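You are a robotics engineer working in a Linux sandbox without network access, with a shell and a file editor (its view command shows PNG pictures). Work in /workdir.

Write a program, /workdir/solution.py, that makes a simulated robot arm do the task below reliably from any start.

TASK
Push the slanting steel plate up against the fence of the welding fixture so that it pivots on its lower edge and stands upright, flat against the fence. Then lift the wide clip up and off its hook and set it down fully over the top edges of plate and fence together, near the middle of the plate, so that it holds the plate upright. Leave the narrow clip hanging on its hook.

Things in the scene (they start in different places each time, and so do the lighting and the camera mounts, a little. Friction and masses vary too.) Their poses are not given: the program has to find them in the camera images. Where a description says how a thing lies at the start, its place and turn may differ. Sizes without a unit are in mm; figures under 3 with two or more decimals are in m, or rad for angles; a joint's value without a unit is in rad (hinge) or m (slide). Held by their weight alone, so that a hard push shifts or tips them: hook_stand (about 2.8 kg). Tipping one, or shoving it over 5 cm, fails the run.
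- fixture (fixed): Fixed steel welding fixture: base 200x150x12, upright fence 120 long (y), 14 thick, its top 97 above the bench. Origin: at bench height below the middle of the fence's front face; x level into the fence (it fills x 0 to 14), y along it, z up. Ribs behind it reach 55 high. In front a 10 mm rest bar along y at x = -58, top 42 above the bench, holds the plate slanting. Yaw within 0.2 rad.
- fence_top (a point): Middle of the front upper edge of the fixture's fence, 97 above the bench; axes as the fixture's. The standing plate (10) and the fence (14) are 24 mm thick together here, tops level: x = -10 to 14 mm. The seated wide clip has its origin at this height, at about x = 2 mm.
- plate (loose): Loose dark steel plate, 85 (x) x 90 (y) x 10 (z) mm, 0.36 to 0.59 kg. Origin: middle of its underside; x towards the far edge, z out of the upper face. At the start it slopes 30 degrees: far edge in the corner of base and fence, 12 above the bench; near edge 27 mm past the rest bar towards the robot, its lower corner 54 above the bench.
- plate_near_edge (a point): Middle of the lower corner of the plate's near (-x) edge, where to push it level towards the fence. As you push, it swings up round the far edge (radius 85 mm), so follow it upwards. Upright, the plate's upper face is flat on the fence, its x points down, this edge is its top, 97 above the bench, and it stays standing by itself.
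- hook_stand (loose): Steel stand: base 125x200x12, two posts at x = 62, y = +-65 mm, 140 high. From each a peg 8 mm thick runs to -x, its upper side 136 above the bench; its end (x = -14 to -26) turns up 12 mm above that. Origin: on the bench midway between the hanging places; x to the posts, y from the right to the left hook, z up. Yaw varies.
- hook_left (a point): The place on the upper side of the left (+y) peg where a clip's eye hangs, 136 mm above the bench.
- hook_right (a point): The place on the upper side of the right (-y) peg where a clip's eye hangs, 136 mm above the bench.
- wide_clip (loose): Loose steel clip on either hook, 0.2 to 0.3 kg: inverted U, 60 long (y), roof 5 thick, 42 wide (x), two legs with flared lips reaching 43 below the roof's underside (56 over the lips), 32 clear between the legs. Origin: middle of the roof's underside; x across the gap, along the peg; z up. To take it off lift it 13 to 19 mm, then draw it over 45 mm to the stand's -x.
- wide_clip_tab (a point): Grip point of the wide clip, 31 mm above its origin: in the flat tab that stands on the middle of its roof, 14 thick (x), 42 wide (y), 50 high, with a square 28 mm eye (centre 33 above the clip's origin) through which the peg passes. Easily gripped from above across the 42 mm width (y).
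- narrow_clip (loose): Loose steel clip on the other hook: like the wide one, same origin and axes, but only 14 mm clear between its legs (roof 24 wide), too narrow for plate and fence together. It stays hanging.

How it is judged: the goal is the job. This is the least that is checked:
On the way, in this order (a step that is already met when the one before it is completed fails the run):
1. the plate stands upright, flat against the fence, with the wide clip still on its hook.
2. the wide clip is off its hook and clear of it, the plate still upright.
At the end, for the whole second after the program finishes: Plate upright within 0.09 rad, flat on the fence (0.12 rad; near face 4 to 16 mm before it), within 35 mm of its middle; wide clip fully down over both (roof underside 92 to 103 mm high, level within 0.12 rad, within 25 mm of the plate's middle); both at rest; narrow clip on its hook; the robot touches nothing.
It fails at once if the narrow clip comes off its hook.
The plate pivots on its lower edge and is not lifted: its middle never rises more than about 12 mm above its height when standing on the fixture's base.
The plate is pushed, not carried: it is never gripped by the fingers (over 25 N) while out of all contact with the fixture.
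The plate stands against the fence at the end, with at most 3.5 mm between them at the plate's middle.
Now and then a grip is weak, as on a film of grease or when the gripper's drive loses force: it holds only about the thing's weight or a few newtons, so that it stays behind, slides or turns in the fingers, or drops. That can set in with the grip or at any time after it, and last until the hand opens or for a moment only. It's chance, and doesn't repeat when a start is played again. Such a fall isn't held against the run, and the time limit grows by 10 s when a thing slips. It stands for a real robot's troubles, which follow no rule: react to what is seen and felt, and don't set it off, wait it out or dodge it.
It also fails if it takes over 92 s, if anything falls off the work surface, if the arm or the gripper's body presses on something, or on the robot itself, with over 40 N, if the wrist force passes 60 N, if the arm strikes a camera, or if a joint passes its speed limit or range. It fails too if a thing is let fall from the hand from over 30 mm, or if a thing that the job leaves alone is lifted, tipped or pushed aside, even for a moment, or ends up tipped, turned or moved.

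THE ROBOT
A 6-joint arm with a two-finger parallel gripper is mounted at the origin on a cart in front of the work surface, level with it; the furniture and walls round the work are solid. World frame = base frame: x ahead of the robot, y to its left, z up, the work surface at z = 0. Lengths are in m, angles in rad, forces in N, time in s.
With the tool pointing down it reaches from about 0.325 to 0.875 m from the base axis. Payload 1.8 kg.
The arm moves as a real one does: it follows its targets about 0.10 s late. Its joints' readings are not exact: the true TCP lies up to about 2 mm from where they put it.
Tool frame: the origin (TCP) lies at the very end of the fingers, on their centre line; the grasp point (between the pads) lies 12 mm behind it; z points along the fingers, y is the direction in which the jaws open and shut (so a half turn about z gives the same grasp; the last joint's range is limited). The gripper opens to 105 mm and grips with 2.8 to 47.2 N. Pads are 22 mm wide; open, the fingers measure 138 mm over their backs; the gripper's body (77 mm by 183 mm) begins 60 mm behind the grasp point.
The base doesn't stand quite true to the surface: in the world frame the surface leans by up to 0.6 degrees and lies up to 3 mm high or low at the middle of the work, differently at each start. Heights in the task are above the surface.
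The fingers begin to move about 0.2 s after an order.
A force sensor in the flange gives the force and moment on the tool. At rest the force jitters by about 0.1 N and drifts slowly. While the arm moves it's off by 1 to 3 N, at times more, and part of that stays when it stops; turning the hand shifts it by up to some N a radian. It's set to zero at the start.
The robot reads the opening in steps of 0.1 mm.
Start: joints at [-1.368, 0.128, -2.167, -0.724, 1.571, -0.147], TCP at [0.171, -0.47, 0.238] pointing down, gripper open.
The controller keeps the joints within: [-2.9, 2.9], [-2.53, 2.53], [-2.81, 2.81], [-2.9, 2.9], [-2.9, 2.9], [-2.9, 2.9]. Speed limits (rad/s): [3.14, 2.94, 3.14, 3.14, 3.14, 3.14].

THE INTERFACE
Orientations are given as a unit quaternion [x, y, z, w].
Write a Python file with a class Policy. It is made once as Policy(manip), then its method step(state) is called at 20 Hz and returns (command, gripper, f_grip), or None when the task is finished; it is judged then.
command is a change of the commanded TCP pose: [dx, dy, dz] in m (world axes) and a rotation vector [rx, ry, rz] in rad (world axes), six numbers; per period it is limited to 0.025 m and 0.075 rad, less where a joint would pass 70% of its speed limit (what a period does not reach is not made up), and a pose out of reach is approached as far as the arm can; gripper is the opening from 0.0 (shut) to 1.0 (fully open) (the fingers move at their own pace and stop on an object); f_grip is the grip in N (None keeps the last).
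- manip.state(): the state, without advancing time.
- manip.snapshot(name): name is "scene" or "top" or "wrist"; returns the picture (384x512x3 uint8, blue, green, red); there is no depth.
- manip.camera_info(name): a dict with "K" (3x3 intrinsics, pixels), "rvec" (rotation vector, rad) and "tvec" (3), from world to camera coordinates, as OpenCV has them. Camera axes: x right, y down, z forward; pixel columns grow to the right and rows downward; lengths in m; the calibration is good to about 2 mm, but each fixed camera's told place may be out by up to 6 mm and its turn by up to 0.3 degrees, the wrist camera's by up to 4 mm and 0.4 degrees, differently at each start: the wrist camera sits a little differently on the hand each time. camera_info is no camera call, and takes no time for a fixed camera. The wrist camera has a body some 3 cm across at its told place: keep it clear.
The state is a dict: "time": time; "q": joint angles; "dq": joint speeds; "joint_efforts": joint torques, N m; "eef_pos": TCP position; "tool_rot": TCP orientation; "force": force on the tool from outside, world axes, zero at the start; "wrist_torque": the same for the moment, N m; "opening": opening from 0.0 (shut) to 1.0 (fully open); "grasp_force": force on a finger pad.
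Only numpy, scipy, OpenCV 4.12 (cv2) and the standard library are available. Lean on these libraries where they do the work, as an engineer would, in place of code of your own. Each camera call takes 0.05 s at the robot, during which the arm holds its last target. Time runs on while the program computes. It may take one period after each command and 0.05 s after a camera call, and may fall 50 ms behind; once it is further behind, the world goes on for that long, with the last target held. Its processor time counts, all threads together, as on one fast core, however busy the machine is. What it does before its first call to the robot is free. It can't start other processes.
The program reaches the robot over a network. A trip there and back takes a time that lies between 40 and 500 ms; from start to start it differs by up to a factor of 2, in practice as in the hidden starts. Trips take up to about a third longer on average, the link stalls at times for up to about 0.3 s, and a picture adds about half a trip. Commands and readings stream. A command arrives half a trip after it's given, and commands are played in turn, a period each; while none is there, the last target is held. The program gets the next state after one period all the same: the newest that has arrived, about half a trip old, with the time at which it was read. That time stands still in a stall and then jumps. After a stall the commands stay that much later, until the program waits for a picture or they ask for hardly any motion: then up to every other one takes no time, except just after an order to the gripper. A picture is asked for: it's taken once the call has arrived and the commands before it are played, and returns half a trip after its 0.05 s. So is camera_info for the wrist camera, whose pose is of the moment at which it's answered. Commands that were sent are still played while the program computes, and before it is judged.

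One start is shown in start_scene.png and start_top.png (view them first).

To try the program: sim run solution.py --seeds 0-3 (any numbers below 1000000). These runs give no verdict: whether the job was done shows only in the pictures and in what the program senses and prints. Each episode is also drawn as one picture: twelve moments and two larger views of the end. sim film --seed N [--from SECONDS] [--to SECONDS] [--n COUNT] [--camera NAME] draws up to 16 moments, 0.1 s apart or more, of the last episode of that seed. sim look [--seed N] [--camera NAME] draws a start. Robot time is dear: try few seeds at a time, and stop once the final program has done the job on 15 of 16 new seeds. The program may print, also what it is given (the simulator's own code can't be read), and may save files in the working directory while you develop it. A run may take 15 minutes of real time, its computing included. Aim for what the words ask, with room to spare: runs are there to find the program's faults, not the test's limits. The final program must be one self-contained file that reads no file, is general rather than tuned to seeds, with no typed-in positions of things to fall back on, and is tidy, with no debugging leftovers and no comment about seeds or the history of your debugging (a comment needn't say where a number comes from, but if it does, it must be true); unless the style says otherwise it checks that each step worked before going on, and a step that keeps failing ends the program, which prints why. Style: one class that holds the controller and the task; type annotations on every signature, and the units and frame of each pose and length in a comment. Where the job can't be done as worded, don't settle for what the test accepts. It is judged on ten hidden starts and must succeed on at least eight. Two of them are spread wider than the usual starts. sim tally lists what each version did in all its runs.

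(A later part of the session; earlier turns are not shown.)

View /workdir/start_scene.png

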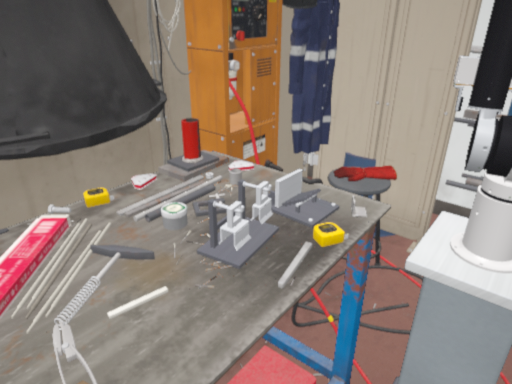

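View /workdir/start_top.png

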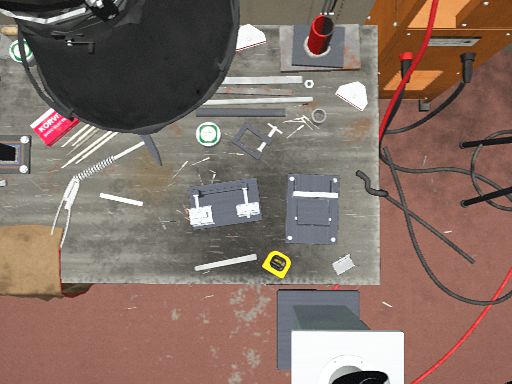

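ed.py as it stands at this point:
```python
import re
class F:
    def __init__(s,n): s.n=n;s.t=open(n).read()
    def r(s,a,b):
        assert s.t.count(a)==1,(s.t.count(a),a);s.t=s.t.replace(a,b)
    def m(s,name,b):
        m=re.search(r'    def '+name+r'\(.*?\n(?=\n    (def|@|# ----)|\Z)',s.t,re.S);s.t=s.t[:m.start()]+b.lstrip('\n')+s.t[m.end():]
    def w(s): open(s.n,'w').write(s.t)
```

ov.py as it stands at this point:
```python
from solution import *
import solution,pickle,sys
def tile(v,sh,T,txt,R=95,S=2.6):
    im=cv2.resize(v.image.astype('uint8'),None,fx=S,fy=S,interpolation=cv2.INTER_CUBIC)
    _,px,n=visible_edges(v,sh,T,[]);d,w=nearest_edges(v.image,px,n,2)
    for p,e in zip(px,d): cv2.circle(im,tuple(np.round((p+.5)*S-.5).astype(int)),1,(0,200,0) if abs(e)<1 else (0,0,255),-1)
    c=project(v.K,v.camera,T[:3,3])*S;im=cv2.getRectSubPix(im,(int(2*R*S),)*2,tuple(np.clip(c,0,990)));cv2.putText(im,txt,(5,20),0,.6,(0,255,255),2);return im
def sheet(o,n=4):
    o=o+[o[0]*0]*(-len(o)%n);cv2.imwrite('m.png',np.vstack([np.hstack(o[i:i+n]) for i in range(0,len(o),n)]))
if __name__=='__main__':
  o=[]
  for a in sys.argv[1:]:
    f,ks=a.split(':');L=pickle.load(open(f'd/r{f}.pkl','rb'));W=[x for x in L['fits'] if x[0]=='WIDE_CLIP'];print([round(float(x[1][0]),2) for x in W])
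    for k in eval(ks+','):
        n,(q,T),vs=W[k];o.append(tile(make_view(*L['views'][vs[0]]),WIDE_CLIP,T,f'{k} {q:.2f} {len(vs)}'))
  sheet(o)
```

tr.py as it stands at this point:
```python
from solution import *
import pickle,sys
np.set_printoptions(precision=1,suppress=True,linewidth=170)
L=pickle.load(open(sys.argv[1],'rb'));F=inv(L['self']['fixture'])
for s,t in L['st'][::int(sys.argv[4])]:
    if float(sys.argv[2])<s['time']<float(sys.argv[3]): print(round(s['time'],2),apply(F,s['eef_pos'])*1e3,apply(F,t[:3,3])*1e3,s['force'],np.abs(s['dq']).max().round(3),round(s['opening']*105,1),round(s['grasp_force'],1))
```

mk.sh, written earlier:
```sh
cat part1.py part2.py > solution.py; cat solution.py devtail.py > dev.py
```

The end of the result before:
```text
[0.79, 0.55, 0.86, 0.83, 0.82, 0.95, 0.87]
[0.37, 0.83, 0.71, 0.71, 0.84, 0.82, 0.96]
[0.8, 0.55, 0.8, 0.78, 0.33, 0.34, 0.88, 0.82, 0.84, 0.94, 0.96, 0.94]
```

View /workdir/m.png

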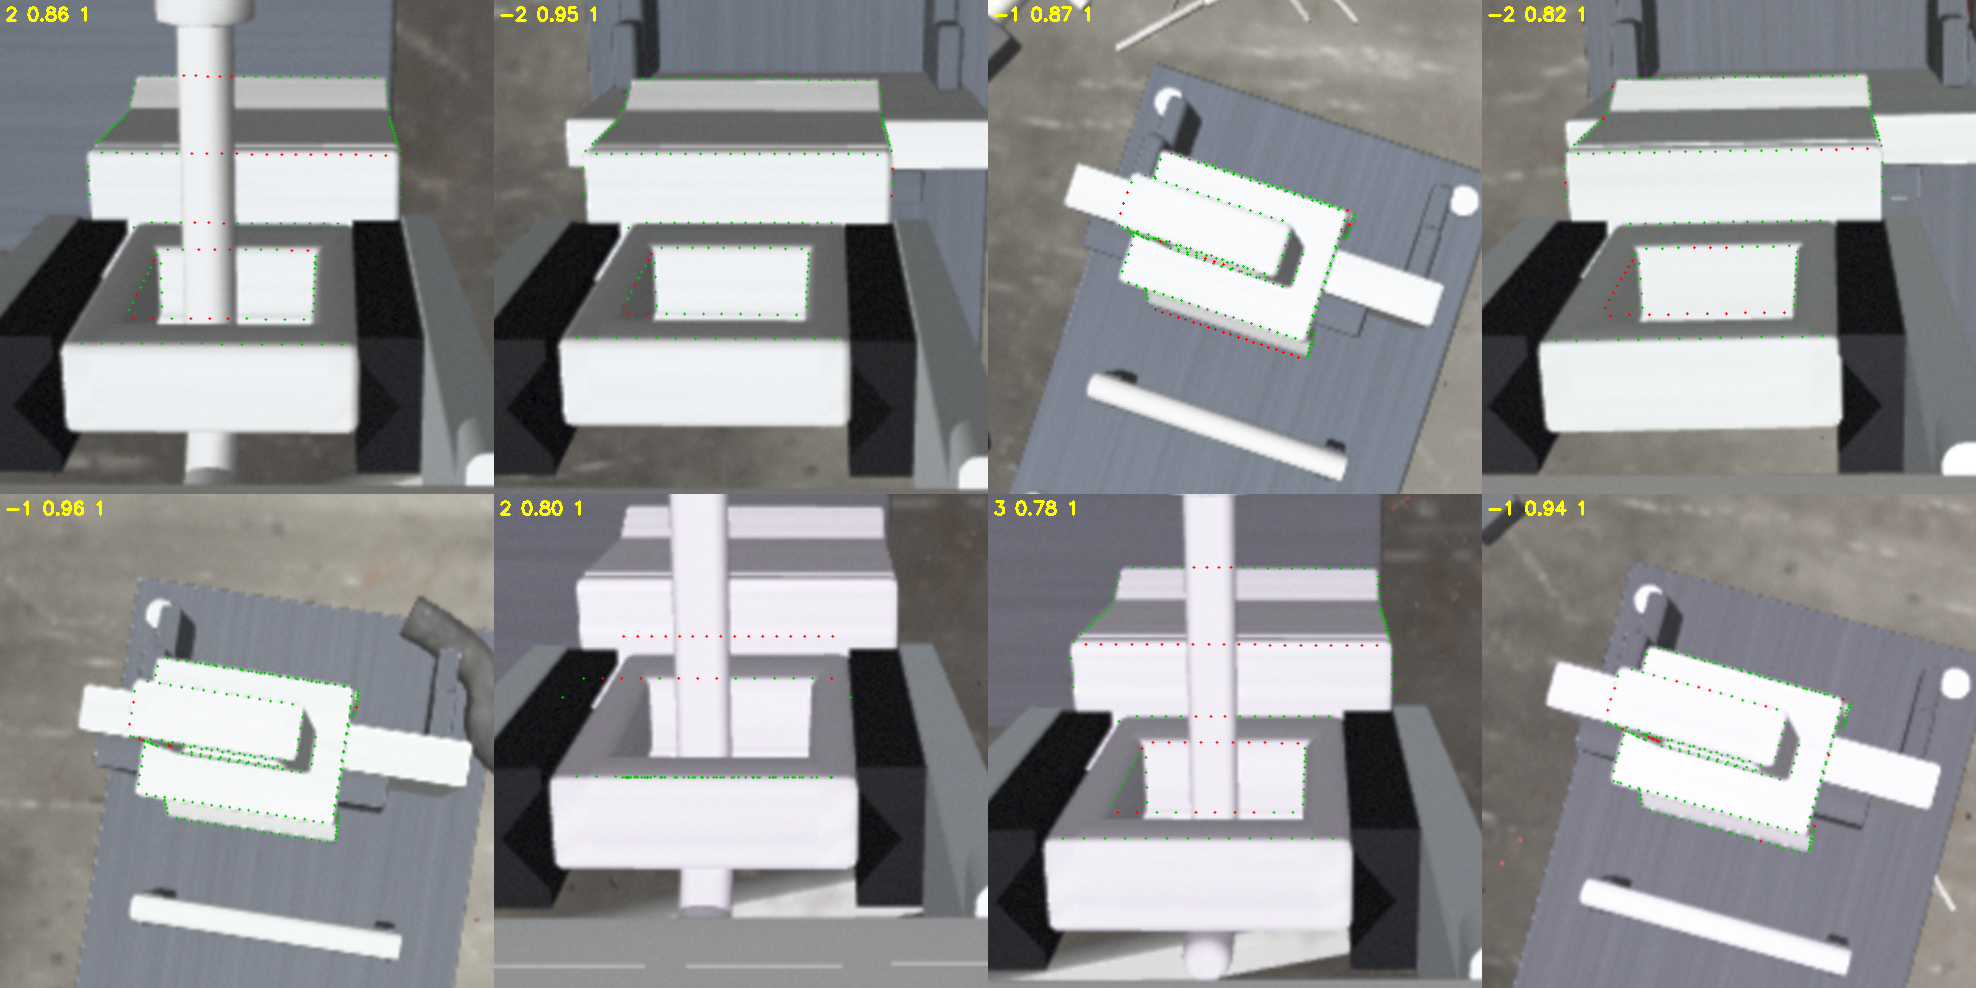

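```bash
cd /workdir; export OPENBLAS_NUM_THREADS=1; python3 - <<'E'
from ed import F
f=F('part1.py')
f.r('''    return shape.points[seen], pixels[seen],''','''    # One point per 4 px cell, so that edges which coincide in the picture count once.
    seen = np.flatnonzero(seen)
    seen = np.sort(seen[np.unique(pixels[seen] // 4 @ (1, 1000), return_index=True)[1]])
    return shape.points[seen], pixels[seen],''')
f.r("make_shape(boxes, 0.003)","make_shape(boxes, 0.002)")
f.r("(s * (inner - 1), s * (inner + 18))","(s * (inner + 1), s * (inner + 18))")
f.r("[box((-16, 16), (-92, 92), (-115, -70)), box((-39, 39), (-92, 92), (-150, -115))]","[box((-16, 16), (s * inner, s * 92), (-115, -70)) for s in SIDES] + [\n        box((-39, 39), (-92, 92), (-150, -115))]")
f.w()
E
sh mk.sh; cat > re1.py <<'E'
from ov import *
import glob
np.set_printoptions(precision=1,suppress=True,linewidth=170)
o=[]
for f in sorted(glob.glob('d/r*')):
    L=pickle.load(open(f,'rb'));p=Policy(None);p.__dict__.update(L['self']);print(f)
    for n,(q,T),vs in L['fits']:
        if n=='PLATE':
            print('  plate',round(q,2),(inv(p.fixture)@T)[:3,3]*1e3)
            if vs==[2]: o.append(tile(make_view(*L['views'][2]),PLATE,T,f))
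    for k in range(5,len(L['views'])):
        im,K,C,h=L['views'][k];gap=norm(h[0][0][:3,3]-h[1][0][:3,3])-.017
        if gap>.05: continue
        tcp=C@inv(p.mount);p.held=inv(pose((0,0,.015))@DOWN);p.tcp=lambda:tcp;p.picture=lambda:make_view(im,K,C,placed(hand_boxes(gap),tcp))
        p.measure_slip();T=DOWN@p.held;print('   ',k,T[:3,3]*1e3,rotvec_of(T)*1e3,round(refine([p.picture()],WIDE_CLIP,tcp@p.held,[1e-4]*6,p.scene_boxes())[0],2))
sheet(o,3)
E
python3 re1.py
```

View /workdir/m.png

```text
d/r218604472.pkl
  plate 0.94 [-6.2 -1.3 12.7]
  plate 1.0 [-9.7 -2.1 11.8]
  plate 0.99 [-10.7  -1.8  12.4]
    5 [ -0.8   0.2 -14.7] [ 4.9 17.9 -5. ] 0.88
    6 [ -0.8   0.2 -14.7] [ 4.9 17.9 -4.3] 0.88
    7 [ -0.7   0.2 -14.8] [ 3.1 16.  -1.3] 0.98
    8 [ -0.8   0.2 -14.7] [ 3.6 19.2 -0.9] 0.92
d/r218820072.pkl
  plate 0.9 [-5.3 -2.5 11.5]
  plate 1.0 [-9.6 -3.3 11.6]
  plate 0.82 [-9.8 -2.7 12. ]
    5 [ -1.5   0.  -14.8] [ 2.5 16.3  0.1] 0.7
    6 [ -1.5  -0.  -14.8] [ 2.  16.1 -0.1] 0.7
    7 [ -1.4  -0.  -14.7] [ 1.5 15.6  2. ] 0.86
    8 [ -1.4  -0.  -14.6] [ 2.3 17.7  0.4] 0.72
d/r218820083.pkl
  plate 0.92 [-5.6 -3.4 11.7]
  plate 1.0 [-9.6 -2.5 12. ]
  plate 0.98 [-10.3  -2.5  12. ]
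    5 [ -1.2   0.  -14.7] [ 1.1 19.8  1.9] 0.7
    6 [ -1.4   0.1 -16.5] [ 0.8 20.1  0.8] 0.74
    7 [ -1.3  -0.  -16.3] [-0.4 18.9  1.5] 0.83
    8 [ -1.3   0.1 -16.1] [ 1.3 21.7  0.4] 0.75
d/r218820122.pkl
  plate 0.99 [-5.7  5.4 11.9]
  plate 1.0 [-10.    5.5  11.7]
  plate 0.62 [-9.8 -8.1 12. ]
    5 [ -1.    0.2 -14.4] [ 2.9 19.3 -7.2] 0.86
    6 [ -1.3   0.1 -16.9] [ 1.1 21.7 -4.1] 0.87
    7 [ -1.2   0.1 -16.8] [ 0.7 21.7 -2.8] 0.92
    8 [ -1.2   0.1 -16.7] [ 1.  23.3 -2.6] 0.91
d/r218861727.pkl
  plate 0.85 [-5.5  3.8 11.3]
  plate 1.0 [-11.3   4.   11.5]
  plate 1.0 [-8.9  3.3 12.1]
    5 [ -1.2  -0.  -13.9] [-0.  20.7 -2.8] 0.8
    6 [ -1.1  -0.  -13.9] [-0.1 20.9 -2.6] 0.8
    9 [ -1.8   0.1 -15.5] [ 5.2 19.8  0.1] 0.79
    10 [ -1.8   0.1 -15.5] [ 4.8 19.8  1. ] 0.81
    11 [ -1.7   0.2 -15.4] [ 6.2 18.5 -2.5] 0.88
    12 [ -1.7   0.2 -15.3] [ 6.5 20.6 -1.1] 0.83
d/r218862425.pkl
  plate 0.92 [-5.4  8.4 11.4]
  plate 0.99 [-9.9  8.6 11.9]
  plate 0.57 [-10.   -5.7  11.9]
    5 [ -0.6   0.2 -14.5] [ 9.6 20.7 11.6] 0.83
    6 [ -0.6   0.2 -14.5] [ 9.6 21.  11.9] 0.82
    7 [ -0.3   0.2 -14.4] [ 8.8 16.5 11.8] 0.84
    8 [ -0.5   0.2 -14.2] [ 9.6 22.2 11.9] 0.83
```

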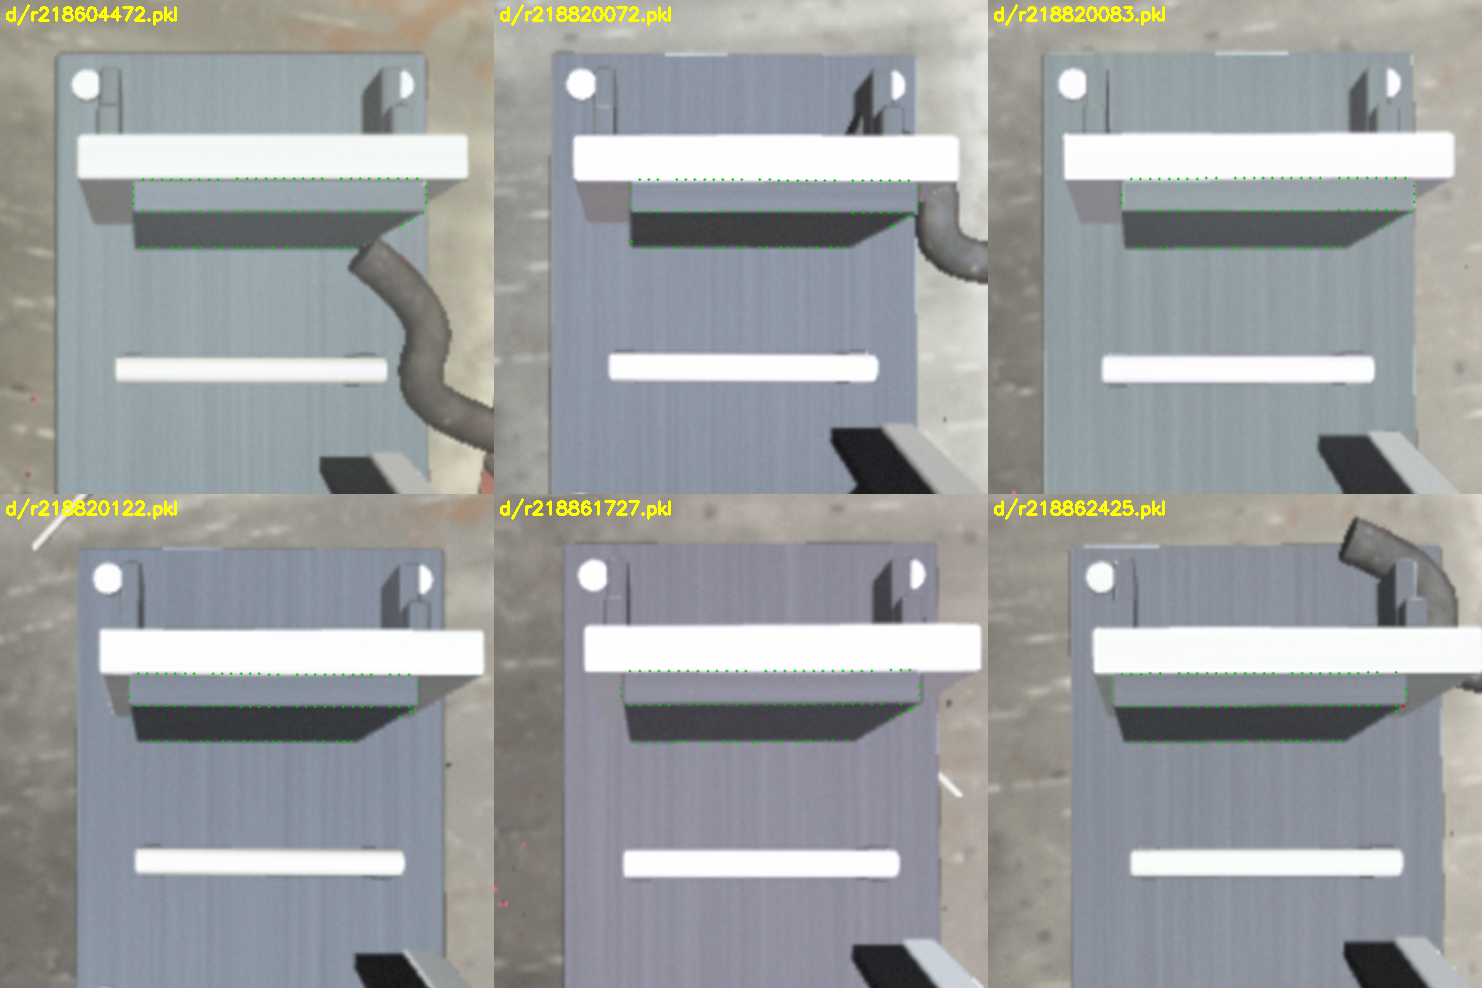

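```bash
cd /workdir; export OPENBLAS_NUM_THREADS=1; python3 tr.py d/r218820122.pkl 21.5 27 2; python3 -c "
import pickle,cv2,numpy as np
L=pickle.load(open('d/r218820122.pkl','rb'))
cv2.imwrite('m.png',cv2.resize(np.hstack([L['views'][k][0][150:340,130:320] for k in (5,6)]),None,fx=4,fy=4))"
```

View /workdir/m.png

```text
21.56 [-172.5  183.5  104.6] [-172.5  184.7  104.1] [-0.3  1.9 -0.2] 0.065 66.1 0.0
21.67 [-172.4  183.6  103.9] [-172.5  184.7  104.1] [-0.4  2.   1. ] 0.017 66.1 0.0
21.77 [-172.3  183.6  103.9] [-172.5  184.7  104.1] [-0.2  2.   0.4] 0.001 66.1 0.0
21.86 [-172.3  183.6  103.9] [-172.5  184.7  104.1] [-0.1  2.   0.5] 0.002 66.1 0.0
21.96 [-172.3  183.6  103.9] [-172.5  184.7  104.1] [-0.1  1.9  0.3] 0.003 66.1 0.0
22.07 [-172.3  183.6  103.9] [-172.5  184.7  104.1] [0.  1.7 0. ] 0.001 66.1 0.0
22.18 [-172.3  183.6  103.9] [-172.5  184.7  104.1] [-0.3  1.9  0.3] 0.002 66.1 0.0
22.27 [-172.3  183.6  103.9] [-172.5  184.7  104.1] [-0.2  1.7  0.6] 0.003 63.0 0.0
22.38 [-172.3  183.6  103.9] [-172.5  184.7  104.1] [0.2 1.9 0.5] 0.003 45.3 0.0
22.48 [-172.4  183.7  103.9] [-172.5  184.7  104.1] [-0.4  1.7  1.3] 0.002 41.6 45.0
22.57 [-172.4  183.7  103.9] [-172.5  184.7  104.1] [-0.5  1.8  1. ] 0.002 41.6 45.0
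23.23 [-172.1  183.9  105. ] [-172.5  184.7  104.8] [-0.3  1.8 -1.7] 0.001 41.7 22.8
23.32 [-172.1  183.9  105. ] [-172.5  184.7  108.1] [-0.3  1.7 -1.6] 0.002 41.7 22.8
23.43 [-172.1  183.9  105. ] [-172.5  184.7  112.1] [-0.4  1.6 -1.9] 0.001 41.7 22.8
23.52 [-172.1  183.9  105. ] [-172.5  184.7  116.1] [-0.4  1.7 -1.8] 0.001 41.7 22.8
23.63 [-171.6  184.2  107.2] [-172.5  184.7  119.5] [-0.2  2.  -2.9] 0.074 41.6 45.0
23.73 [-172.1  183.9  109.9] [-172.5  184.7  120.1] [-0.4  1.7 -2.8] 0.128 41.6 45.0
23.83 [-173.   183.3  113.4] [-172.5  184.7  120.1] [ 0.   1.7 -2.4] 0.132 41.6 45.0
23.93 [-173.8  182.7  116.4] [-172.5  184.7  120.1] [-0.4  1.8 -2.9] 0.123 41.6 45.0
24.03 [-174.   182.6  119.7] [-172.5  184.7  120.1] [-0.5  1.9 -2.8] 0.048 41.6 45.0
24.12 [-173.   183.3  121.1] [-172.5  184.7  120.1] [ 0.1  2.  -2.4] 0.025 41.6 45.0
24.77 [-171.8  183.9  122. ] [-173.5  184.7  120.2] [-0.3  1.7 -2.6] 0.003 41.6 45.0
24.88 [-171.9  184.   122. ] [-178.5  184.3  120.2] [ 0.1  1.6 -2.4] 0.013 41.6 45.0
24.94 [-172.2  184.4  122. ] [-184.5  183.9  120.2] [ 0.   1.8 -2.8] 0.01 41.6 45.0
25.06 [-172.5  184.7  122. ] [-190.5  183.5  120.3] [-0.1  1.6 -2.7] 0.004 41.6 45.0
25.06 [-172.5  184.7  122. ] [-196.5  183.1  120.3] [-0.1  1.6 -2.7] 0.004 41.6 45.0
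25.27 [-178.8  184.5  119. ] [-202.5  182.7  120.3] [ 0.   1.6 -3.2] 0.191 41.6 45.0
25.37 [-184.   183.6  118.3] [-208.5  182.3  120.4] [-0.5  1.9 -2.9] 0.094 41.6 45.0
25.48 [-187.9  183.4  119.8] [-214.5  181.9  120.4] [-0.5  1.8 -2.1] 0.153 41.6 45.0
25.57 [-193.8  182.9  120.5] [-220.4  181.6  120.4] [ 0.1  1.6 -2.4] 0.164 41.6 45.0
25.68 [-199.9  182.5  121.1] [-226.4  181.2  120.5] [ 0.2  1.7 -2.5] 0.155 41.6 45.0
25.78 [-206.5  182.   121.3] [-232.4  180.8  120.5] [ 0.4  2.3 -2.5] 0.151 41.6 45.0
25.88 [-212.   181.7  121.3] [-238.1  180.4  120.5] [ 0.1  1.7 -2.5] 0.147 41.6 45.0
25.98 [-218.   181.2  121.3] [-240.4  180.2  120.5] [ 0.2  1.4 -2.7] 0.146 41.6 45.0
26.08 [-224.5  180.8  121.4] [-240.4  180.2  120.5] [-0.1  1.5 -2.3] 0.145 41.6 45.0
26.18 [-230.   180.4  121.4] [-240.4  180.2  120.5] [-0.3  1.5 -2.7] 0.143 41.6 45.0
26.27 [-235.8  179.9  121.5] [-240.4  180.2  120.5] [-0.7  1.8 -2.9] 0.127 41.6 45.0
26.38 [-239.6  179.8  121.6] [-240.4  180.2  120.5] [-0.6  1.8 -2.6] 0.047 41.6 45.0
```

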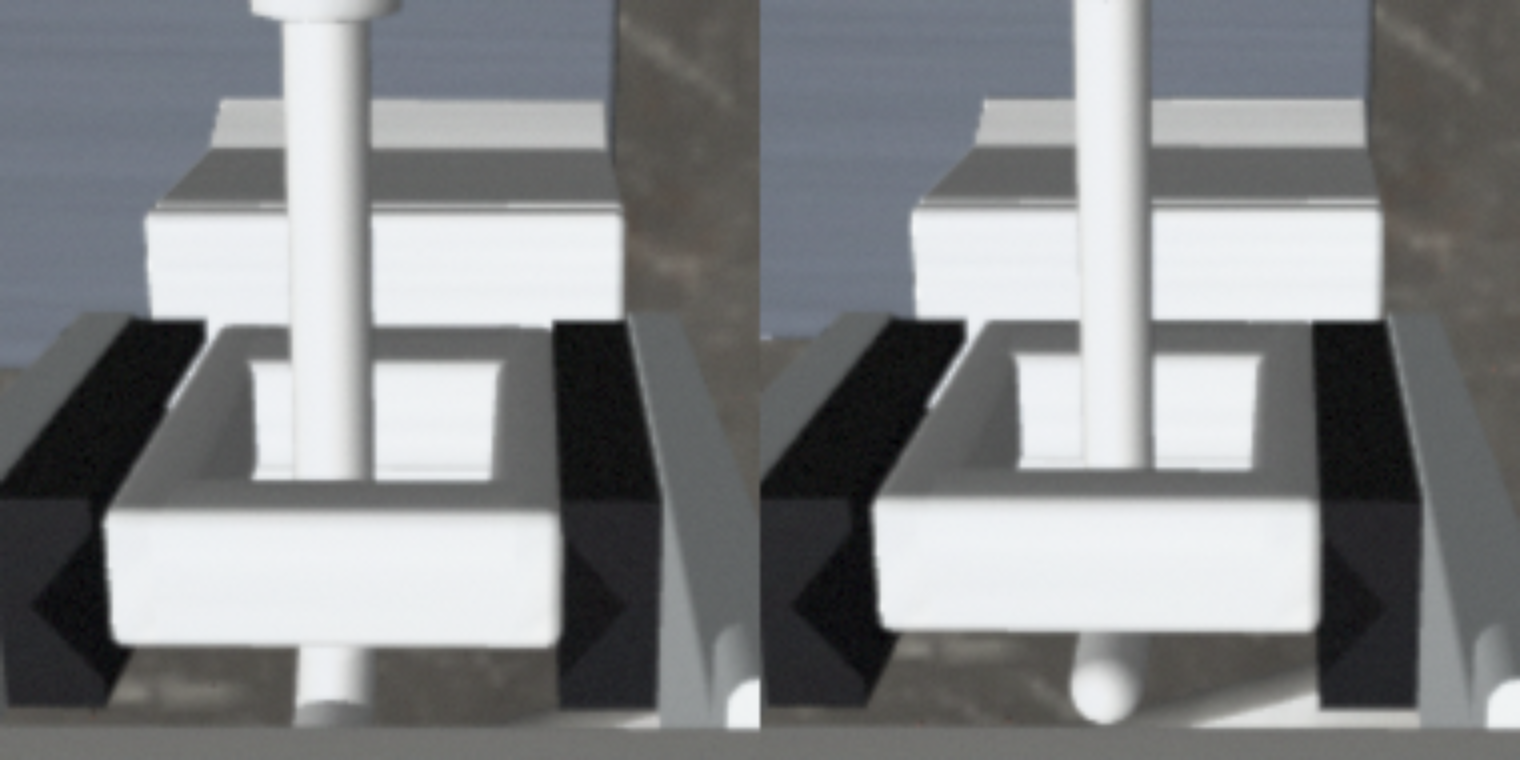

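```bash
cd /workdir; python3 - <<'E'
from ed import F
f=F('part2.py')
f.m('pick_clip','''
    def pick_clip(self) -> Steps:
        """Grip the wide clip by its tab and lift it free. Returns what went wrong, if anything."""
        hooked = self.clip_hooked()
        grasp, width = self.plan_grasp()
        self.gap = width + SPARE_GAP
        before, above = self.way_out(grasp)
        yield from self.travel([*self.turning_points(self.target, above), above, before])
        for _ in range(ATTEMPTS if hooked else 2):
            self.gap, self.held_width = width + SPARE_GAP, None
            yield from self.wait_for_fingers()
            if not (yield from self.move([grasp], 0.06 if hooked else 0.04, 6)):
                return "the fingers met something on the way to the clip"
            self.gap = 0.0
            yield from self.wait_for_fingers()
            if abs(self.measured_gap() - width) > 0.008:
                return "the fingers did not close on the clip's tab"
            self.held_width, self.held = self.measured_gap(), inv(self.tcp()) @ self.clip
            self.measure_slip()
            lifted = yield from self.move([shifted(grasp, (0, 0, HOOK_LIFT))], 0.04, 12)
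            if lifted and self.measure_slip() < (0.002 if hooked else 0.005):
                if hooked:
                    return (yield from self.unhook(grasp))
                yield from self.move([before], 0.1, 15)
                return None
            print(f"At {self.state['time']:.1f} s: the clip did not come up with the fingers; putting it back")
            yield from self.move([grasp], 0.015, 5)
        return "the clip cannot be lifted with this grip"
''')
f.r("LIP_DEPTH = 0.043","HOOK_LIFT = 0.016  # m, middle of the range in which the eye passes the peg's end\nLIP_DEPTH = 0.043")
f.r("[:3, 0])], 0.06, 7","[:3, 0])], 0.05, 6")
f.m('look_at','''
    def look_at(self, centre: Array, stations: Sequence[tuple[float, float]], via: Sequence[Array] = ()) -> Steps:
        """Return views from above of the z-up pose `centre`, going there by the TCP poses `via`.

        A station is an offset (m) along the y of `centre` and a lean (rad) of the hand towards its -x.
        """
        views = []
        for offset, most_lean in stations:
            for lean in np.arange(most_lean, -0.4, -0.1):  # less lean where the elbow would fold too far
                tcp = centre @ pose((0, offset, 0), (0, -lean, 0)) @ DOWN
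                sight = (tcp @ self.mount)[:3, :3] @ (0, -0.08, 1)  # world; passes above the fingers
                tcp = shifted(tcp, -tcp[:3, :3] @ self.mount[:3, 3])
                tcp = shifted(tcp, sight * (TRAVEL_HEIGHT - tcp[2, 3]) / sight[2])
                if joint_angles(tcp)[2] > -2.6:
                    break
            yield from self.travel([tcp] if views else [*via, *self.turning_points(self.target, tcp), tcp])
            views.append(self.picture())
        return views
''')
f.r("centre, (-0.05, 0.05), [via]","centre, [(-0.05, 0.25), (0.05, 0.25)], [via]")
f.r("0.1)), (-0.05, 0.05))","0.1)), [(-0.05, 0.25), (0.05, 0.25)])")
f.r("0.06)), (0.04,))","0.06)), [(0.04, 0.3)])")
f.r('''(0, 0, np.arctan2(y, x)))
        views = []
        for sideways in (-0.04, 0.04):
            views += yield from self.look_at(below, (sideways,))''','''rotvec_of(self.fixture))
        views = []
        for station in ((0.03, 0.55), (-0.05, 0.2)):
            views += yield from self.look_at(below, [station])''')
f.r('''        self.fit_plate(views, [])

    def measure_stand''','''        self.plate = self.plate_at(np.pi / 6, 0)
        self.fit_plate(views, 0.03)

    def measure_stand''')
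f.r("self.plate_at(np.pi / 6)))","self.plate_at(np.pi / 6, 0)))")
f.r("self.fit_plate(views, [])","self.fit_plate(views, 0.012)")
f.r("self.fit_plate(views, placed(","self.fit_plate(views, 0.006, placed(")
f.m('plate_at','''
    def plate_at(self, slope: float, y: float) -> Array:
        """Pose of the plate in the fixture's corner at `y` (m, fixture frame), `slope` (rad) from level."""
        return self.fixture @ pose((-0.010 * np.sin(slope), y, 0.012), (0, slope, 0))

    def plate_y(self) -> float:
        """Place (m, fixture y) of the plate's middle along the fence."""
        return float(apply(inv(self.fixture), self.plate[:3, 3])[1])
''')
f.r("        y = apply(inv(self.fixture), self.plate[:3, 3])[1]  # m, fixture frame\n\n","")
f.r("FINGER_HALF_WIDTH, y, z","FINGER_HALF_WIDTH, self.plate_y(), z")
f.r("np.clip(apply(inv(self.fixture), self.plate[:3, 3])[1], -0.012, 0.012)  # m,","np.clip(self.plate_y(), -0.012, 0.012)  # m, fixture frame:")
f.r("        plate_y = apply(inv(self.fixture), self.plate[:3, 3])[1]\n","")
f.r("(0.002, plate_y, F","(0.002, self.plate_y(), F")
f.r("(0.007, 0.02, 0.004)","(0.007, 0.02, 0.005)")
f.r('''others: Sequence[Box]) -> None:
        """Measure the plate, which either slants on the rest bar or stands."""
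        guesses = [self.plate_at(slope)''','''reach: float, others: Sequence[Box] = ()) -> None:
        """Measure the plate, slanting or standing, within `reach` (m along the fence) of its last place."""
        guesses = [self.plate_at(slope, self.plate_y())''')
f.r("(0.0015, 0.03, 0)","(0.0015, reach, 0)")
f.w()
E
cat > droptail.py <<'E'

_Q=Policy
class Policy(_Q):
    n=None
    def unhook(s,g):
        if s.n is None: s.n=int(np.random.default_rng(int(s.stand[1,3]*1e3)).integers(22,85))
        return (yield from super().unhook(g))
    def step(s,st):
        r=super().step(st)
        if s.n is not None and r is not None:
            s.n-=1
            if s.n==0: print('FORCED',st['time'],st['eef_pos']*1e3)
            if -7<s.n<=0: r=(r[0],.0435/.105,r[2])
        return r
    def find_clip(s):
        t=s.state['time'];yield from super().find_clip();print(f'{t:.1f}-{s.state["time"]:.1f} found',s.clip[:3,3]*1e3,'up',s.clip[2,:3]*100,'z',s.clip[:3,2]*100,[round(float(f[1][0]),2) for f in LOG['fits'][-4:]])
    def plan_grasp(s):
        r=super().plan_grasp();print('grasp',r[1],'z',r[0][:3,2]*100,joint_angles(r[0]),s.seat_yaw);return r
E
echo 'cat dev.py droptail.py > drop.py' >> mk.sh; sh mk.sh; sim run drop.py --seeds 10-15
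```

```text
seed 10: stopped at 62.85 s: the force at the wrist passed 60 N (62.85 s, 6.43 s of it while the program computed)
  peaks (forces smoothed over 0.04 s; joint_speed as a share of its limit): {'wrist_N': 61.2, 'joint_speed': 0.47}
  printed:
    /workdir/d/r219033838642.pkl
    grasp 0.042 z [  -0.5   -0.4 -100. ] [ 0.7  0.8 -1.7 -0.8  1.6  1. ] 0.0
    FORCED 26.5417 [426.4 256.8 178. ]
    At 27.5 s: the clip fell on the way to the fence
    28.4-32.6 found [741.9 128.4  40. ] up [-1.1 19.3 98.1] z [-4.6 18.7 98.1] [0.38, 0.4, 0.42, 0.46]
    grasp 0.042 z [  4.6 -18.7 -98.1] [ 0.1  1.  -1.4 -0.8  1.4 -0.1] 3.141592653589793
    At 38.5 s: the fingers did not close on the clip's tab
    40.2-44.0 found [789.7 204.   47.9] up [14.8 18.2 97.2] z [-13.7 -19.   97.2] [0.46, 0.56, 0.46, 0.5]
    grasp 0.042 z [ 13.7  19.  -97.2] [ 0.1  1.1 -1.3 -1.   1.7  0.1] 0.0
    At 50.3 s: the fingers did not close on the clip's tab
    51.9-55.5 found [824.6 222.3  33.8] up [22.9 95.6 18.4] z [-21.6 -95.9  18.4] [0.46, 0.43, 0.42, 0.44]
    grasp 0.014 z [ 28.6  54.8 -78.6] [ 0.   1.3 -1.2 -1.3  2.1 -1.3] 0.0
    At 62.2 s: the fingers did not close on the clip's tab
seed 11: ran (73.49 s, 7.68 s of it while the program computed)
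  peaks (forces smoothed over 0.04 s; joint_speed as a share of its limit): {'wrist_N': 19.59, 'joint_speed': 0.5}
  printed:
    /workdir/d/r219033572754.pkl
    grasp 0.042 z [   1.2   -1.9 -100. ] [ 0.6  0.8 -1.7 -0.9  1.5  0.9] 0.0
    FORCED 27.8417 [440.7 265.  179.5]
       28.8 slip inf held [ -0.5   0.5 -15.7] [14.3 28.2  9.6] 27.4 0.0
    At 28.8 s: the clip slipped out above the fence
    29.7-33.9 found [735.7 130.5  48.5] up [ -2.4 -28.6  95.8] z [-1.9 28.7 95.8] [0.39, 0.37, 0.38, 0.39]
    grasp 0.042 z [  1.9 -28.7 -95.8] [ 0.2  1.  -1.4 -0.8  1.3  0. ] 0.0
    At 40.1 s: the fingers did not close on the clip's tab
    41.9-46.3 found [577.9 115.3 100.2] up [ 3.6 -1.5 99.9] z [-3.2  2.2 99.9] [0.25, 0.27, 0.3, 0.29]
    grasp 0.042 z [  3.2  -2.2 -99.9] [ 0.1  0.6 -2.  -1.1  1.5  0.3] 0.0
    At 52.2 s: the fingers did not close on the clip's tab
    53.6-57.9 found [739.9 125.9  39.8] up [ -2.2 -24.3  97. ] z [-5.1 23.8 97. ] [0.36, 0.33, 0.37, 0.44]
    grasp 0.042 z [  5.1 -23.8 -97. ] [ 0.1  1.  -1.4 -0.8  1.3 -0.2] 0.0
    At 64.3 s: the fingers did not close on the clip's tab
    66.0-70.3 found [577.7 124.5  87.7] up [ -3.1   0.2 100. ] z [  3.   -0.8 100. ] [0.22, 0.27, 0.33, 0.38]
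    Stopped at 69.9 s: the wide clip is not seated after 4 attempts
    END clip [  0.4 -17.3  93.6] [ 5.2 32.7  1.9] plate [-9.9 10.7 12.2] [   1.  1575.    -0.9]
seed 12: ran (32.22 s, 2.12 s of it while the program computed)
  peaks (forces smoothed over 0.04 s; joint_speed as a share of its limit): {'wrist_N': 15.86, 'joint_speed': 0.4}
  printed:
    /workdir/d/r219033617212.pkl
    grasp 0.042 z [   1.2    0.1 -100. ] [ 0.6  0.6 -2.  -1.1  1.6  0.3] 0.0
    FORCED 24.675 [406.6 281.2 180.2]
       25.8 slip inf held [ -0.9   0.1 -14.9] [ 3.9 23.3 -5.7] 0.4 0.0
    At 25.8 s: the clip slipped out above the fence
    26.7-29.7 found [515.7  77.4  18.4] up [  1.7 -20.5  97.9] z [ 1.2 20.6 97.9] [0.17, 0.0, 0.52, 0.74]
    Stopped at 29.5 s: the wide clip lies where the hand cannot grip its tab
    END clip [ 10.1 -22.2  19.2] [-203.7  -15.1  -10.7] plate [-9.7 -6.5 11.4] [  -0.4 1566.5    2. ]
seed 13: ran (49.23 s, 1.63 s of it while the program computed)
  peaks (forces smoothed over 0.04 s; joint_speed as a share of its limit): {'wrist_N': 16.56, 'joint_speed': 0.49}
  printed:
    /workdir/d/r219033849563.pkl
    grasp 0.042 z [   1.     0.3 -100. ] [ 0.2  0.6 -2.2 -1.2  1.6  0.3] 0.0
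    FORCED 26.2917 [613.9  24.8 178.4]
    At 28.0 s: the clip slipped out above the fence
    29.4-31.5 found [609.  -13.4  91.5] up [  3.    0.2 100. ] z [ -3.    0.3 100. ] [0.79, 0.89, 0.88, 0.85]
    grasp 0.042 z [   3.    -0.3 -100. ] [-0.1  0.6 -2.  -1.1  1.6  0. ] 0.0
       36.2 slip 3.4 held [ -3.5   0.1 -13.5] [ 2.9 18.4  1.3] 41.6 45.0
    45.5-47.8 found [616.4  23.4  92.4] up [  0.3  -0.3 100. ] z [ -0.3   0.3 100. ] [0.79, 0.79, 0.87, 0.94]
    Done: the plate stands against the fence with the wide clip over both
    END clip [ 5.9 10.4 96. ] [ -2.  -11.2  -5.7] plate [-7.7 11.  12.3] [   0.1 1553.6   -0.5]
seed 14: ran (54.47 s, 2.33 s of it while the program computed)
  peaks (forces smoothed over 0.04 s; joint_speed as a share of its limit): {'wrist_N': 14.72, 'joint_speed': 0.53}
  printed:
    /workdir/d/r219080658341.pkl
    grasp 0.042 z [   2.1   -0.3 -100. ] [ 0.7  0.7 -1.9 -1.   1.6  0.6] 0.0
       21.6 slip 2.7 held [ -1.6   0.1 -18.6] [ 1.6 34.4 -2.3] 41.6 45.0
    At 21.6 s: the clip did not come up with the fingers; putting it back
    FORCED 30.6667 [404.3 230.5 231.5]
       31.7 slip inf held [ -0.4  -0.2 -16.9] [-8.  31.4 -0.6] 1.3 0.0
    At 31.8 s: the clip slipped out above the fence
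    32.6-36.4 found [490.7 148.2  53.7] up [ -0.5   0.9 100. ] z [ -0.7   0.8 100. ] [0.4, 0.25, 0.0, 0.82]
    grasp 0.042 z [   0.7   -0.8 -100. ] [ 0.2  0.6 -2.3 -1.3  1.6 -0.1] 3.141592653589793
    50.9-53.0 found [562.2 113.7  93. ] up [ -1.4  -0.3 100. ] z [ -1.3  -0.5 100. ] [0.86, 0.91, 0.9, 0.72]
    Done: the plate stands against the fence with the wide clip over both
    END clip [ 4.9  0.8 96.2] [   24.      7.9 -3132.8] plate [-9.3  1.9 12.3] [  -0.8 1569.7    0.4]
seed 15: ran (34.63 s, 2.84 s of it while the program computed)
  peaks (forces smoothed over 0.04 s; joint_speed as a share of its limit): {'wrist_N': 9.35, 'joint_speed': 0.45}
  printed:
    /workdir/d/r219097315023.pkl
    grasp 0.042 z [   0.6    1.  -100. ] [ 0.7  0.7 -1.9 -1.   1.6  0.2] 0.0
       24.2 slip 6.4 held [ -0.5   0.2 -22.2] [ 2.6 23.6 -2.7] 41.6 45.0
    FORCED 25.6833 [452.1 287.3 179.6]
    At 26.5 s: the clip fell on the way to the fence
    Stopped at 31.1 s: the wide clip is nowhere to be seen
    END clip [ 53.1 -78.7  46.7] [   47.9  -361.9 -2926.9] plate [-9.6 -8.9 11.7] [   0.5 1568.7    1. ]
seed 10 drawn, picture: /workdir/pics/film_17_10.png
seed 11 drawn, picture: /workdir/pics/film_17_11.png
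seed 12 drawn, picture: /workdir/pics/film_17_12.png
seed 13 drawn, picture: /workdir/pics/film_17_13.png
seed 14 drawn, picture: /workdir/pics/film_17_14.png
seed 15 drawn, picture: /workdir/pics/film_17_15.png
6 run
```

```bash
cd /workdir; export OPENBLAS_NUM_THREADS=1; python3 -c "
import cv2,numpy as np
im=[cv2.imread(f'pics/film_17_{s}.png')[675+110:675+350,600+170:600+470] for s in range(10,16)]
cv2.imwrite('m.png',cv2.convertScaleAbs(cv2.resize(np.vstack([np.hstack(im[:3]),np.hstack(im[3:])]),None,fx=2,fy=2,interpolation=cv2.INTER_CUBIC),alpha=1.5))"
python3 - <<'E'
import pickle,glob,numpy as np
for f in sorted(glob.glob('d/r*')):
    L=pickle.load(open(f,'rb'));o=[];last=None
    for s,t in L['st']:
        k=(round(s['grasp_force']),round(s['opening']*105,1))
        if 38<k[1]<42.5 and k!=last: o.append(f"{s['time']:.2f}:{k}")
        last=k
    print(f,*o[:30])
E
python3 tr.py d/r219097315023.pkl 21 26.6 2
```

View /workdir/m.png

```text
d/r218604472.pkl 6.80:(0, 40.4) 15.78:(0, 40.6) 25.27:(45, 41.6)
d/r218820072.pkl 6.27:(0, 38.7) 20.67:(0, 42.2) 20.72:(45, 41.6) 32.17:(9, 41.8)
d/r218820083.pkl 6.64:(0, 41.8) 13.03:(0, 42.1) 21.05:(45, 41.6) 21.22:(34, 41.7) 21.74:(11, 41.8) 22.08:(45, 41.6) 32.75:(0, 42.4)
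d/r218820122.pkl 13.84:(0, 39.2) 22.43:(45, 41.6) 23.23:(23, 41.7) 23.63:(45, 41.6)
d/r218861727.pkl 13.73:(0, 39.2) 22.43:(45, 41.6) 35.26:(45, 41.6)
d/r218862425.pkl 12.80:(0, 40.6) 20.18:(45, 41.6)
d/r219033572754.pkl 21.25:(2, 42.2) 21.30:(45, 41.6) 28.33:(0, 42.4) 28.68:(0, 42.1) 29.55:(0, 38.2) 39.88:(0, 40.8) 42.45:(0, 38.7) 66.65:(0, 41.4)
d/r219033617212.pkl 19.62:(45, 41.6) 25.07:(0, 42.4)
d/r219033849563.pkl 12.34:(0, 39.2) 19.86:(45, 41.6) 22.12:(42, 41.6) 22.18:(37, 41.6) 27.57:(2, 39.4) 35.64:(45, 41.6)
d/r219080658341.pkl 6.08:(0, 41.8) 12.62:(0, 40.6) 19.74:(1, 42.4) 19.79:(45, 41.6) 20.99:(37, 41.6) 21.03:(26, 41.7) 21.08:(45, 41.6) 23.57:(0, 42.2) 24.67:(2, 42.2) 24.70:(45, 41.6) 31.07:(0, 42.1) 32.42:(0, 41.4) 40.90:(45, 41.6) 50.01:(0, 42.4)
d/r219097315023.pkl 5.92:(0, 40.4) 12.63:(0, 42.1) 20.12:(0, 42.2) 20.18:(45, 41.6) 26.07:(8, 41.8) 26.48:(0, 40.4) 27.18:(0, 38.2)
21.07 [-252.8  372.5  105.8] [-253.3  373.1  114.3] [-3.5 -1.5 -2.7] 0.04 41.6 45.0
21.17 [-252.6  372.8  109.4] [-253.3  373.1  118.3] [-3.9 -1.9 -2.4] 0.123 41.6 45.0
21.27 [-253.3  372.   113. ] [-253.3  373.1  120.3] [-3.5 -1.5 -2. ] 0.122 41.6 45.0
21.37 [-253.9  371.3  116.6] [-253.3  373.1  120.3] [-4.  -1.8 -2.2] 0.111 41.6 45.0
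21.47 [-254.4  370.9  119.4] [-253.3  373.1  120.3] [-3.3 -1.4 -2.2] 0.055 41.6 45.0
21.56 [-254.3  371.   120.4] [-253.3  373.1  120.3] [-3.4 -1.6 -2.1] 0.027 41.6 45.0
21.67 [-253.6  371.8  121.2] [-253.3  373.1  120.3] [-3.5 -1.7 -2.1] 0.015 41.6 45.0
22.2 [-253.   372.5  122. ] [-255.3  371.5  120.3] [-3.8 -1.6 -2.2] 0.003 41.6 45.0
22.31 [-253.   372.6  122. ] [-259.2  368.4  120.3] [-3.8 -1.7 -1.9] 0.002 41.6 45.0
22.4 [-253.   372.6  122. ] [-263.1  365.3  120.3] [-3.4 -1.6 -1.9] 0.002 41.6 45.0
22.5 [-254.   371.4  121. ] [-267.   362.2  120.3] [-2.5 -1.1 -1.9] 0.139 41.6 45.0
22.61 [-258.2  366.3  119.2] [-271.   359.1  120.3] [-3.  -1.7 -2.6] 0.206 41.6 45.0
22.7 [-261.2  362.7  120.2] [-274.9  356.   120.3] [-1.2 -0.4 -2.1] 0.172 41.6 45.0
22.81 [-265.2  360.3  122.3] [-278.8  352.9  120.3] [-2.6 -0.7  0.7] 0.182 41.6 45.0
22.91 [-270.5  357.3  122.2] [-282.7  349.8  120.3] [-2.2 -1.3  1.5] 0.172 41.6 45.0
22.99 [-274.4  355.   122. ] [-286.6  346.7  120.2] [-2.3 -1.1  1.5] 0.168 41.6 45.0
23.1 [-279.8  351.1  120.5] [-290.6  343.6  120.2] [-3.6 -1.4 -1.9] 0.163 41.6 45.0
23.2 [-283.8  348.2  120.3] [-294.5  340.5  120.2] [-3.3 -1.3 -2. ] 0.156 41.6 45.0
23.31 [-287.9  345.1  120.6] [-298.4  337.4  120.2] [-3.7 -1.1 -2.4] 0.158 41.6 45.0
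23.39 [-291.1  342.6  120.9] [-302.3  334.3  120.2] [-3.3 -0.7 -2.6] 0.158 41.6 45.0
23.49 [-294.9  339.6  121.1] [-305.7  331.6  120.2] [-3.  -1.1 -2.1] 0.156 41.6 45.0
23.6 [-299.2  336.3  121.1] [-306.6  330.9  120.2] [-3.3 -1.6 -2. ] 0.157 41.6 45.0
23.71 [-303.2  332.8  121.1] [-306.6  330.9  120.2] [-3.1 -1.4 -1.8] 0.143 41.6 45.0
23.79 [-305.6  331.   121.3] [-306.6  330.9  120.2] [-3.8 -1.3 -2.2] 0.076 41.6 45.0
23.91 [-306.4  330.4  121.5] [-306.6  330.9  120.2] [-3.3 -1.3 -2.2] 0.007 41.6 45.0
24.48 [-306.4  330.4  121.6] [-306.7  330.9  126.4] [-3.4 -1.4 -2.3] 0.002 41.6 45.0
24.57 [-306.4  330.4  121.6] [-306.8  330.9  141. ] [-3.3 -1.2 -2.2] 0.002 41.6 45.0
24.67 [-306.4  330.5  121.8] [-305.7  329.5  162. ] [-3.4 -1.6 -3.6] 0.041 41.6 45.0
24.78 [-308.4  328.1  127.2] [-299.5  321.6  176.9] [-3.5 -1.7 -3.9] 0.435 41.6 45.0
24.88 [-309.9  326.3  140.4] [-288.1  307.1  183.4] [-3.2 -1.7 -3.5] 0.592 41.6 45.0
24.98 [-309.1  326.1  164.1] [-272.7  287.6  183.6] [-4.  -0.1 -1.6] 0.483 41.6 45.0
25.07 [-302.8  320.   179.2] [-257.1  268.   183.6] [-4.9 -0.9 -2. ] 0.324 41.6 45.0
25.18 [-287.4  307.7  188.5] [-241.6  248.4  183.6] [-3.1 -0.4 -0.2] 0.421 41.6 45.0
25.28 [-271.4  285.4  186.3] [-226.1  228.8  183.7] [-4.  -0.7 -2.2] 0.463 41.6 45.0
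25.38 [-257.8  266.1  184. ] [-210.6  209.2  183.7] [-4.  -2.  -2.4] 0.466 41.6 45.0
25.48 [-240.5  245.   184.1] [-194.6  190.   183.8] [-3.6 -1.1 -1.7] 0.471 41.6 45.0
25.57 [-225.9  227.1  184.3] [-177.9  171.5  184. ] [-3.8 -1.1 -1.6] 0.474 41.6 45.0
25.68 [-208.7  206.1  184.4] [-160.6  153.5  184.3] [-4.2 -2.1 -2.7] 0.47 41.6 45.0
25.77 [-193.8  188.7  184.6] [-142.9  135.8  184.6] [-3.1 -1.9 -1.7] 0.465 41.6 45.0
25.88 [-178.3  169.6  184.8] [-125.2  118.2  184.9] [-3.9 -1.2 -1.8] 0.455 41.6 45.0
25.96 [-165.2  154.2  185.9] [-107.5  100.5  185.2] [-4.2 -1.  -2.7] 0.439 41.6 45.0
26.07 [-144.8  136.2  188.7] [-89.9  82.8 185.5] [-3.8 -0.6 -1.8] 0.429 41.8 7.9
26.17 [-126.9  119.7  189.7] [-72.2  65.1 185.9] [-2.9 -1.7  0.3] 0.351 43.3 0.0
26.28 [-109.9  102.9  189.8] [-54.5  47.5 186.2] [-3.4 -1.1 -0. ] 0.37 43.5 0.0
26.38 [-93.9  87.7 190.4] [-36.8  29.8 186.5] [-3.4 -1.1  0.5] 0.393 43.5 0.0
26.48 [-76.1  70.3 190.8] [-19.3  12.3 186.8] [-3.1 -1.1  0.2] 0.378 40.4 0.0
26.57 [-58.2  52.7 191. ] [-12.1   5.1 186.9] [-4.  -0.3  0.6] 0.364 24.4 0.0
```

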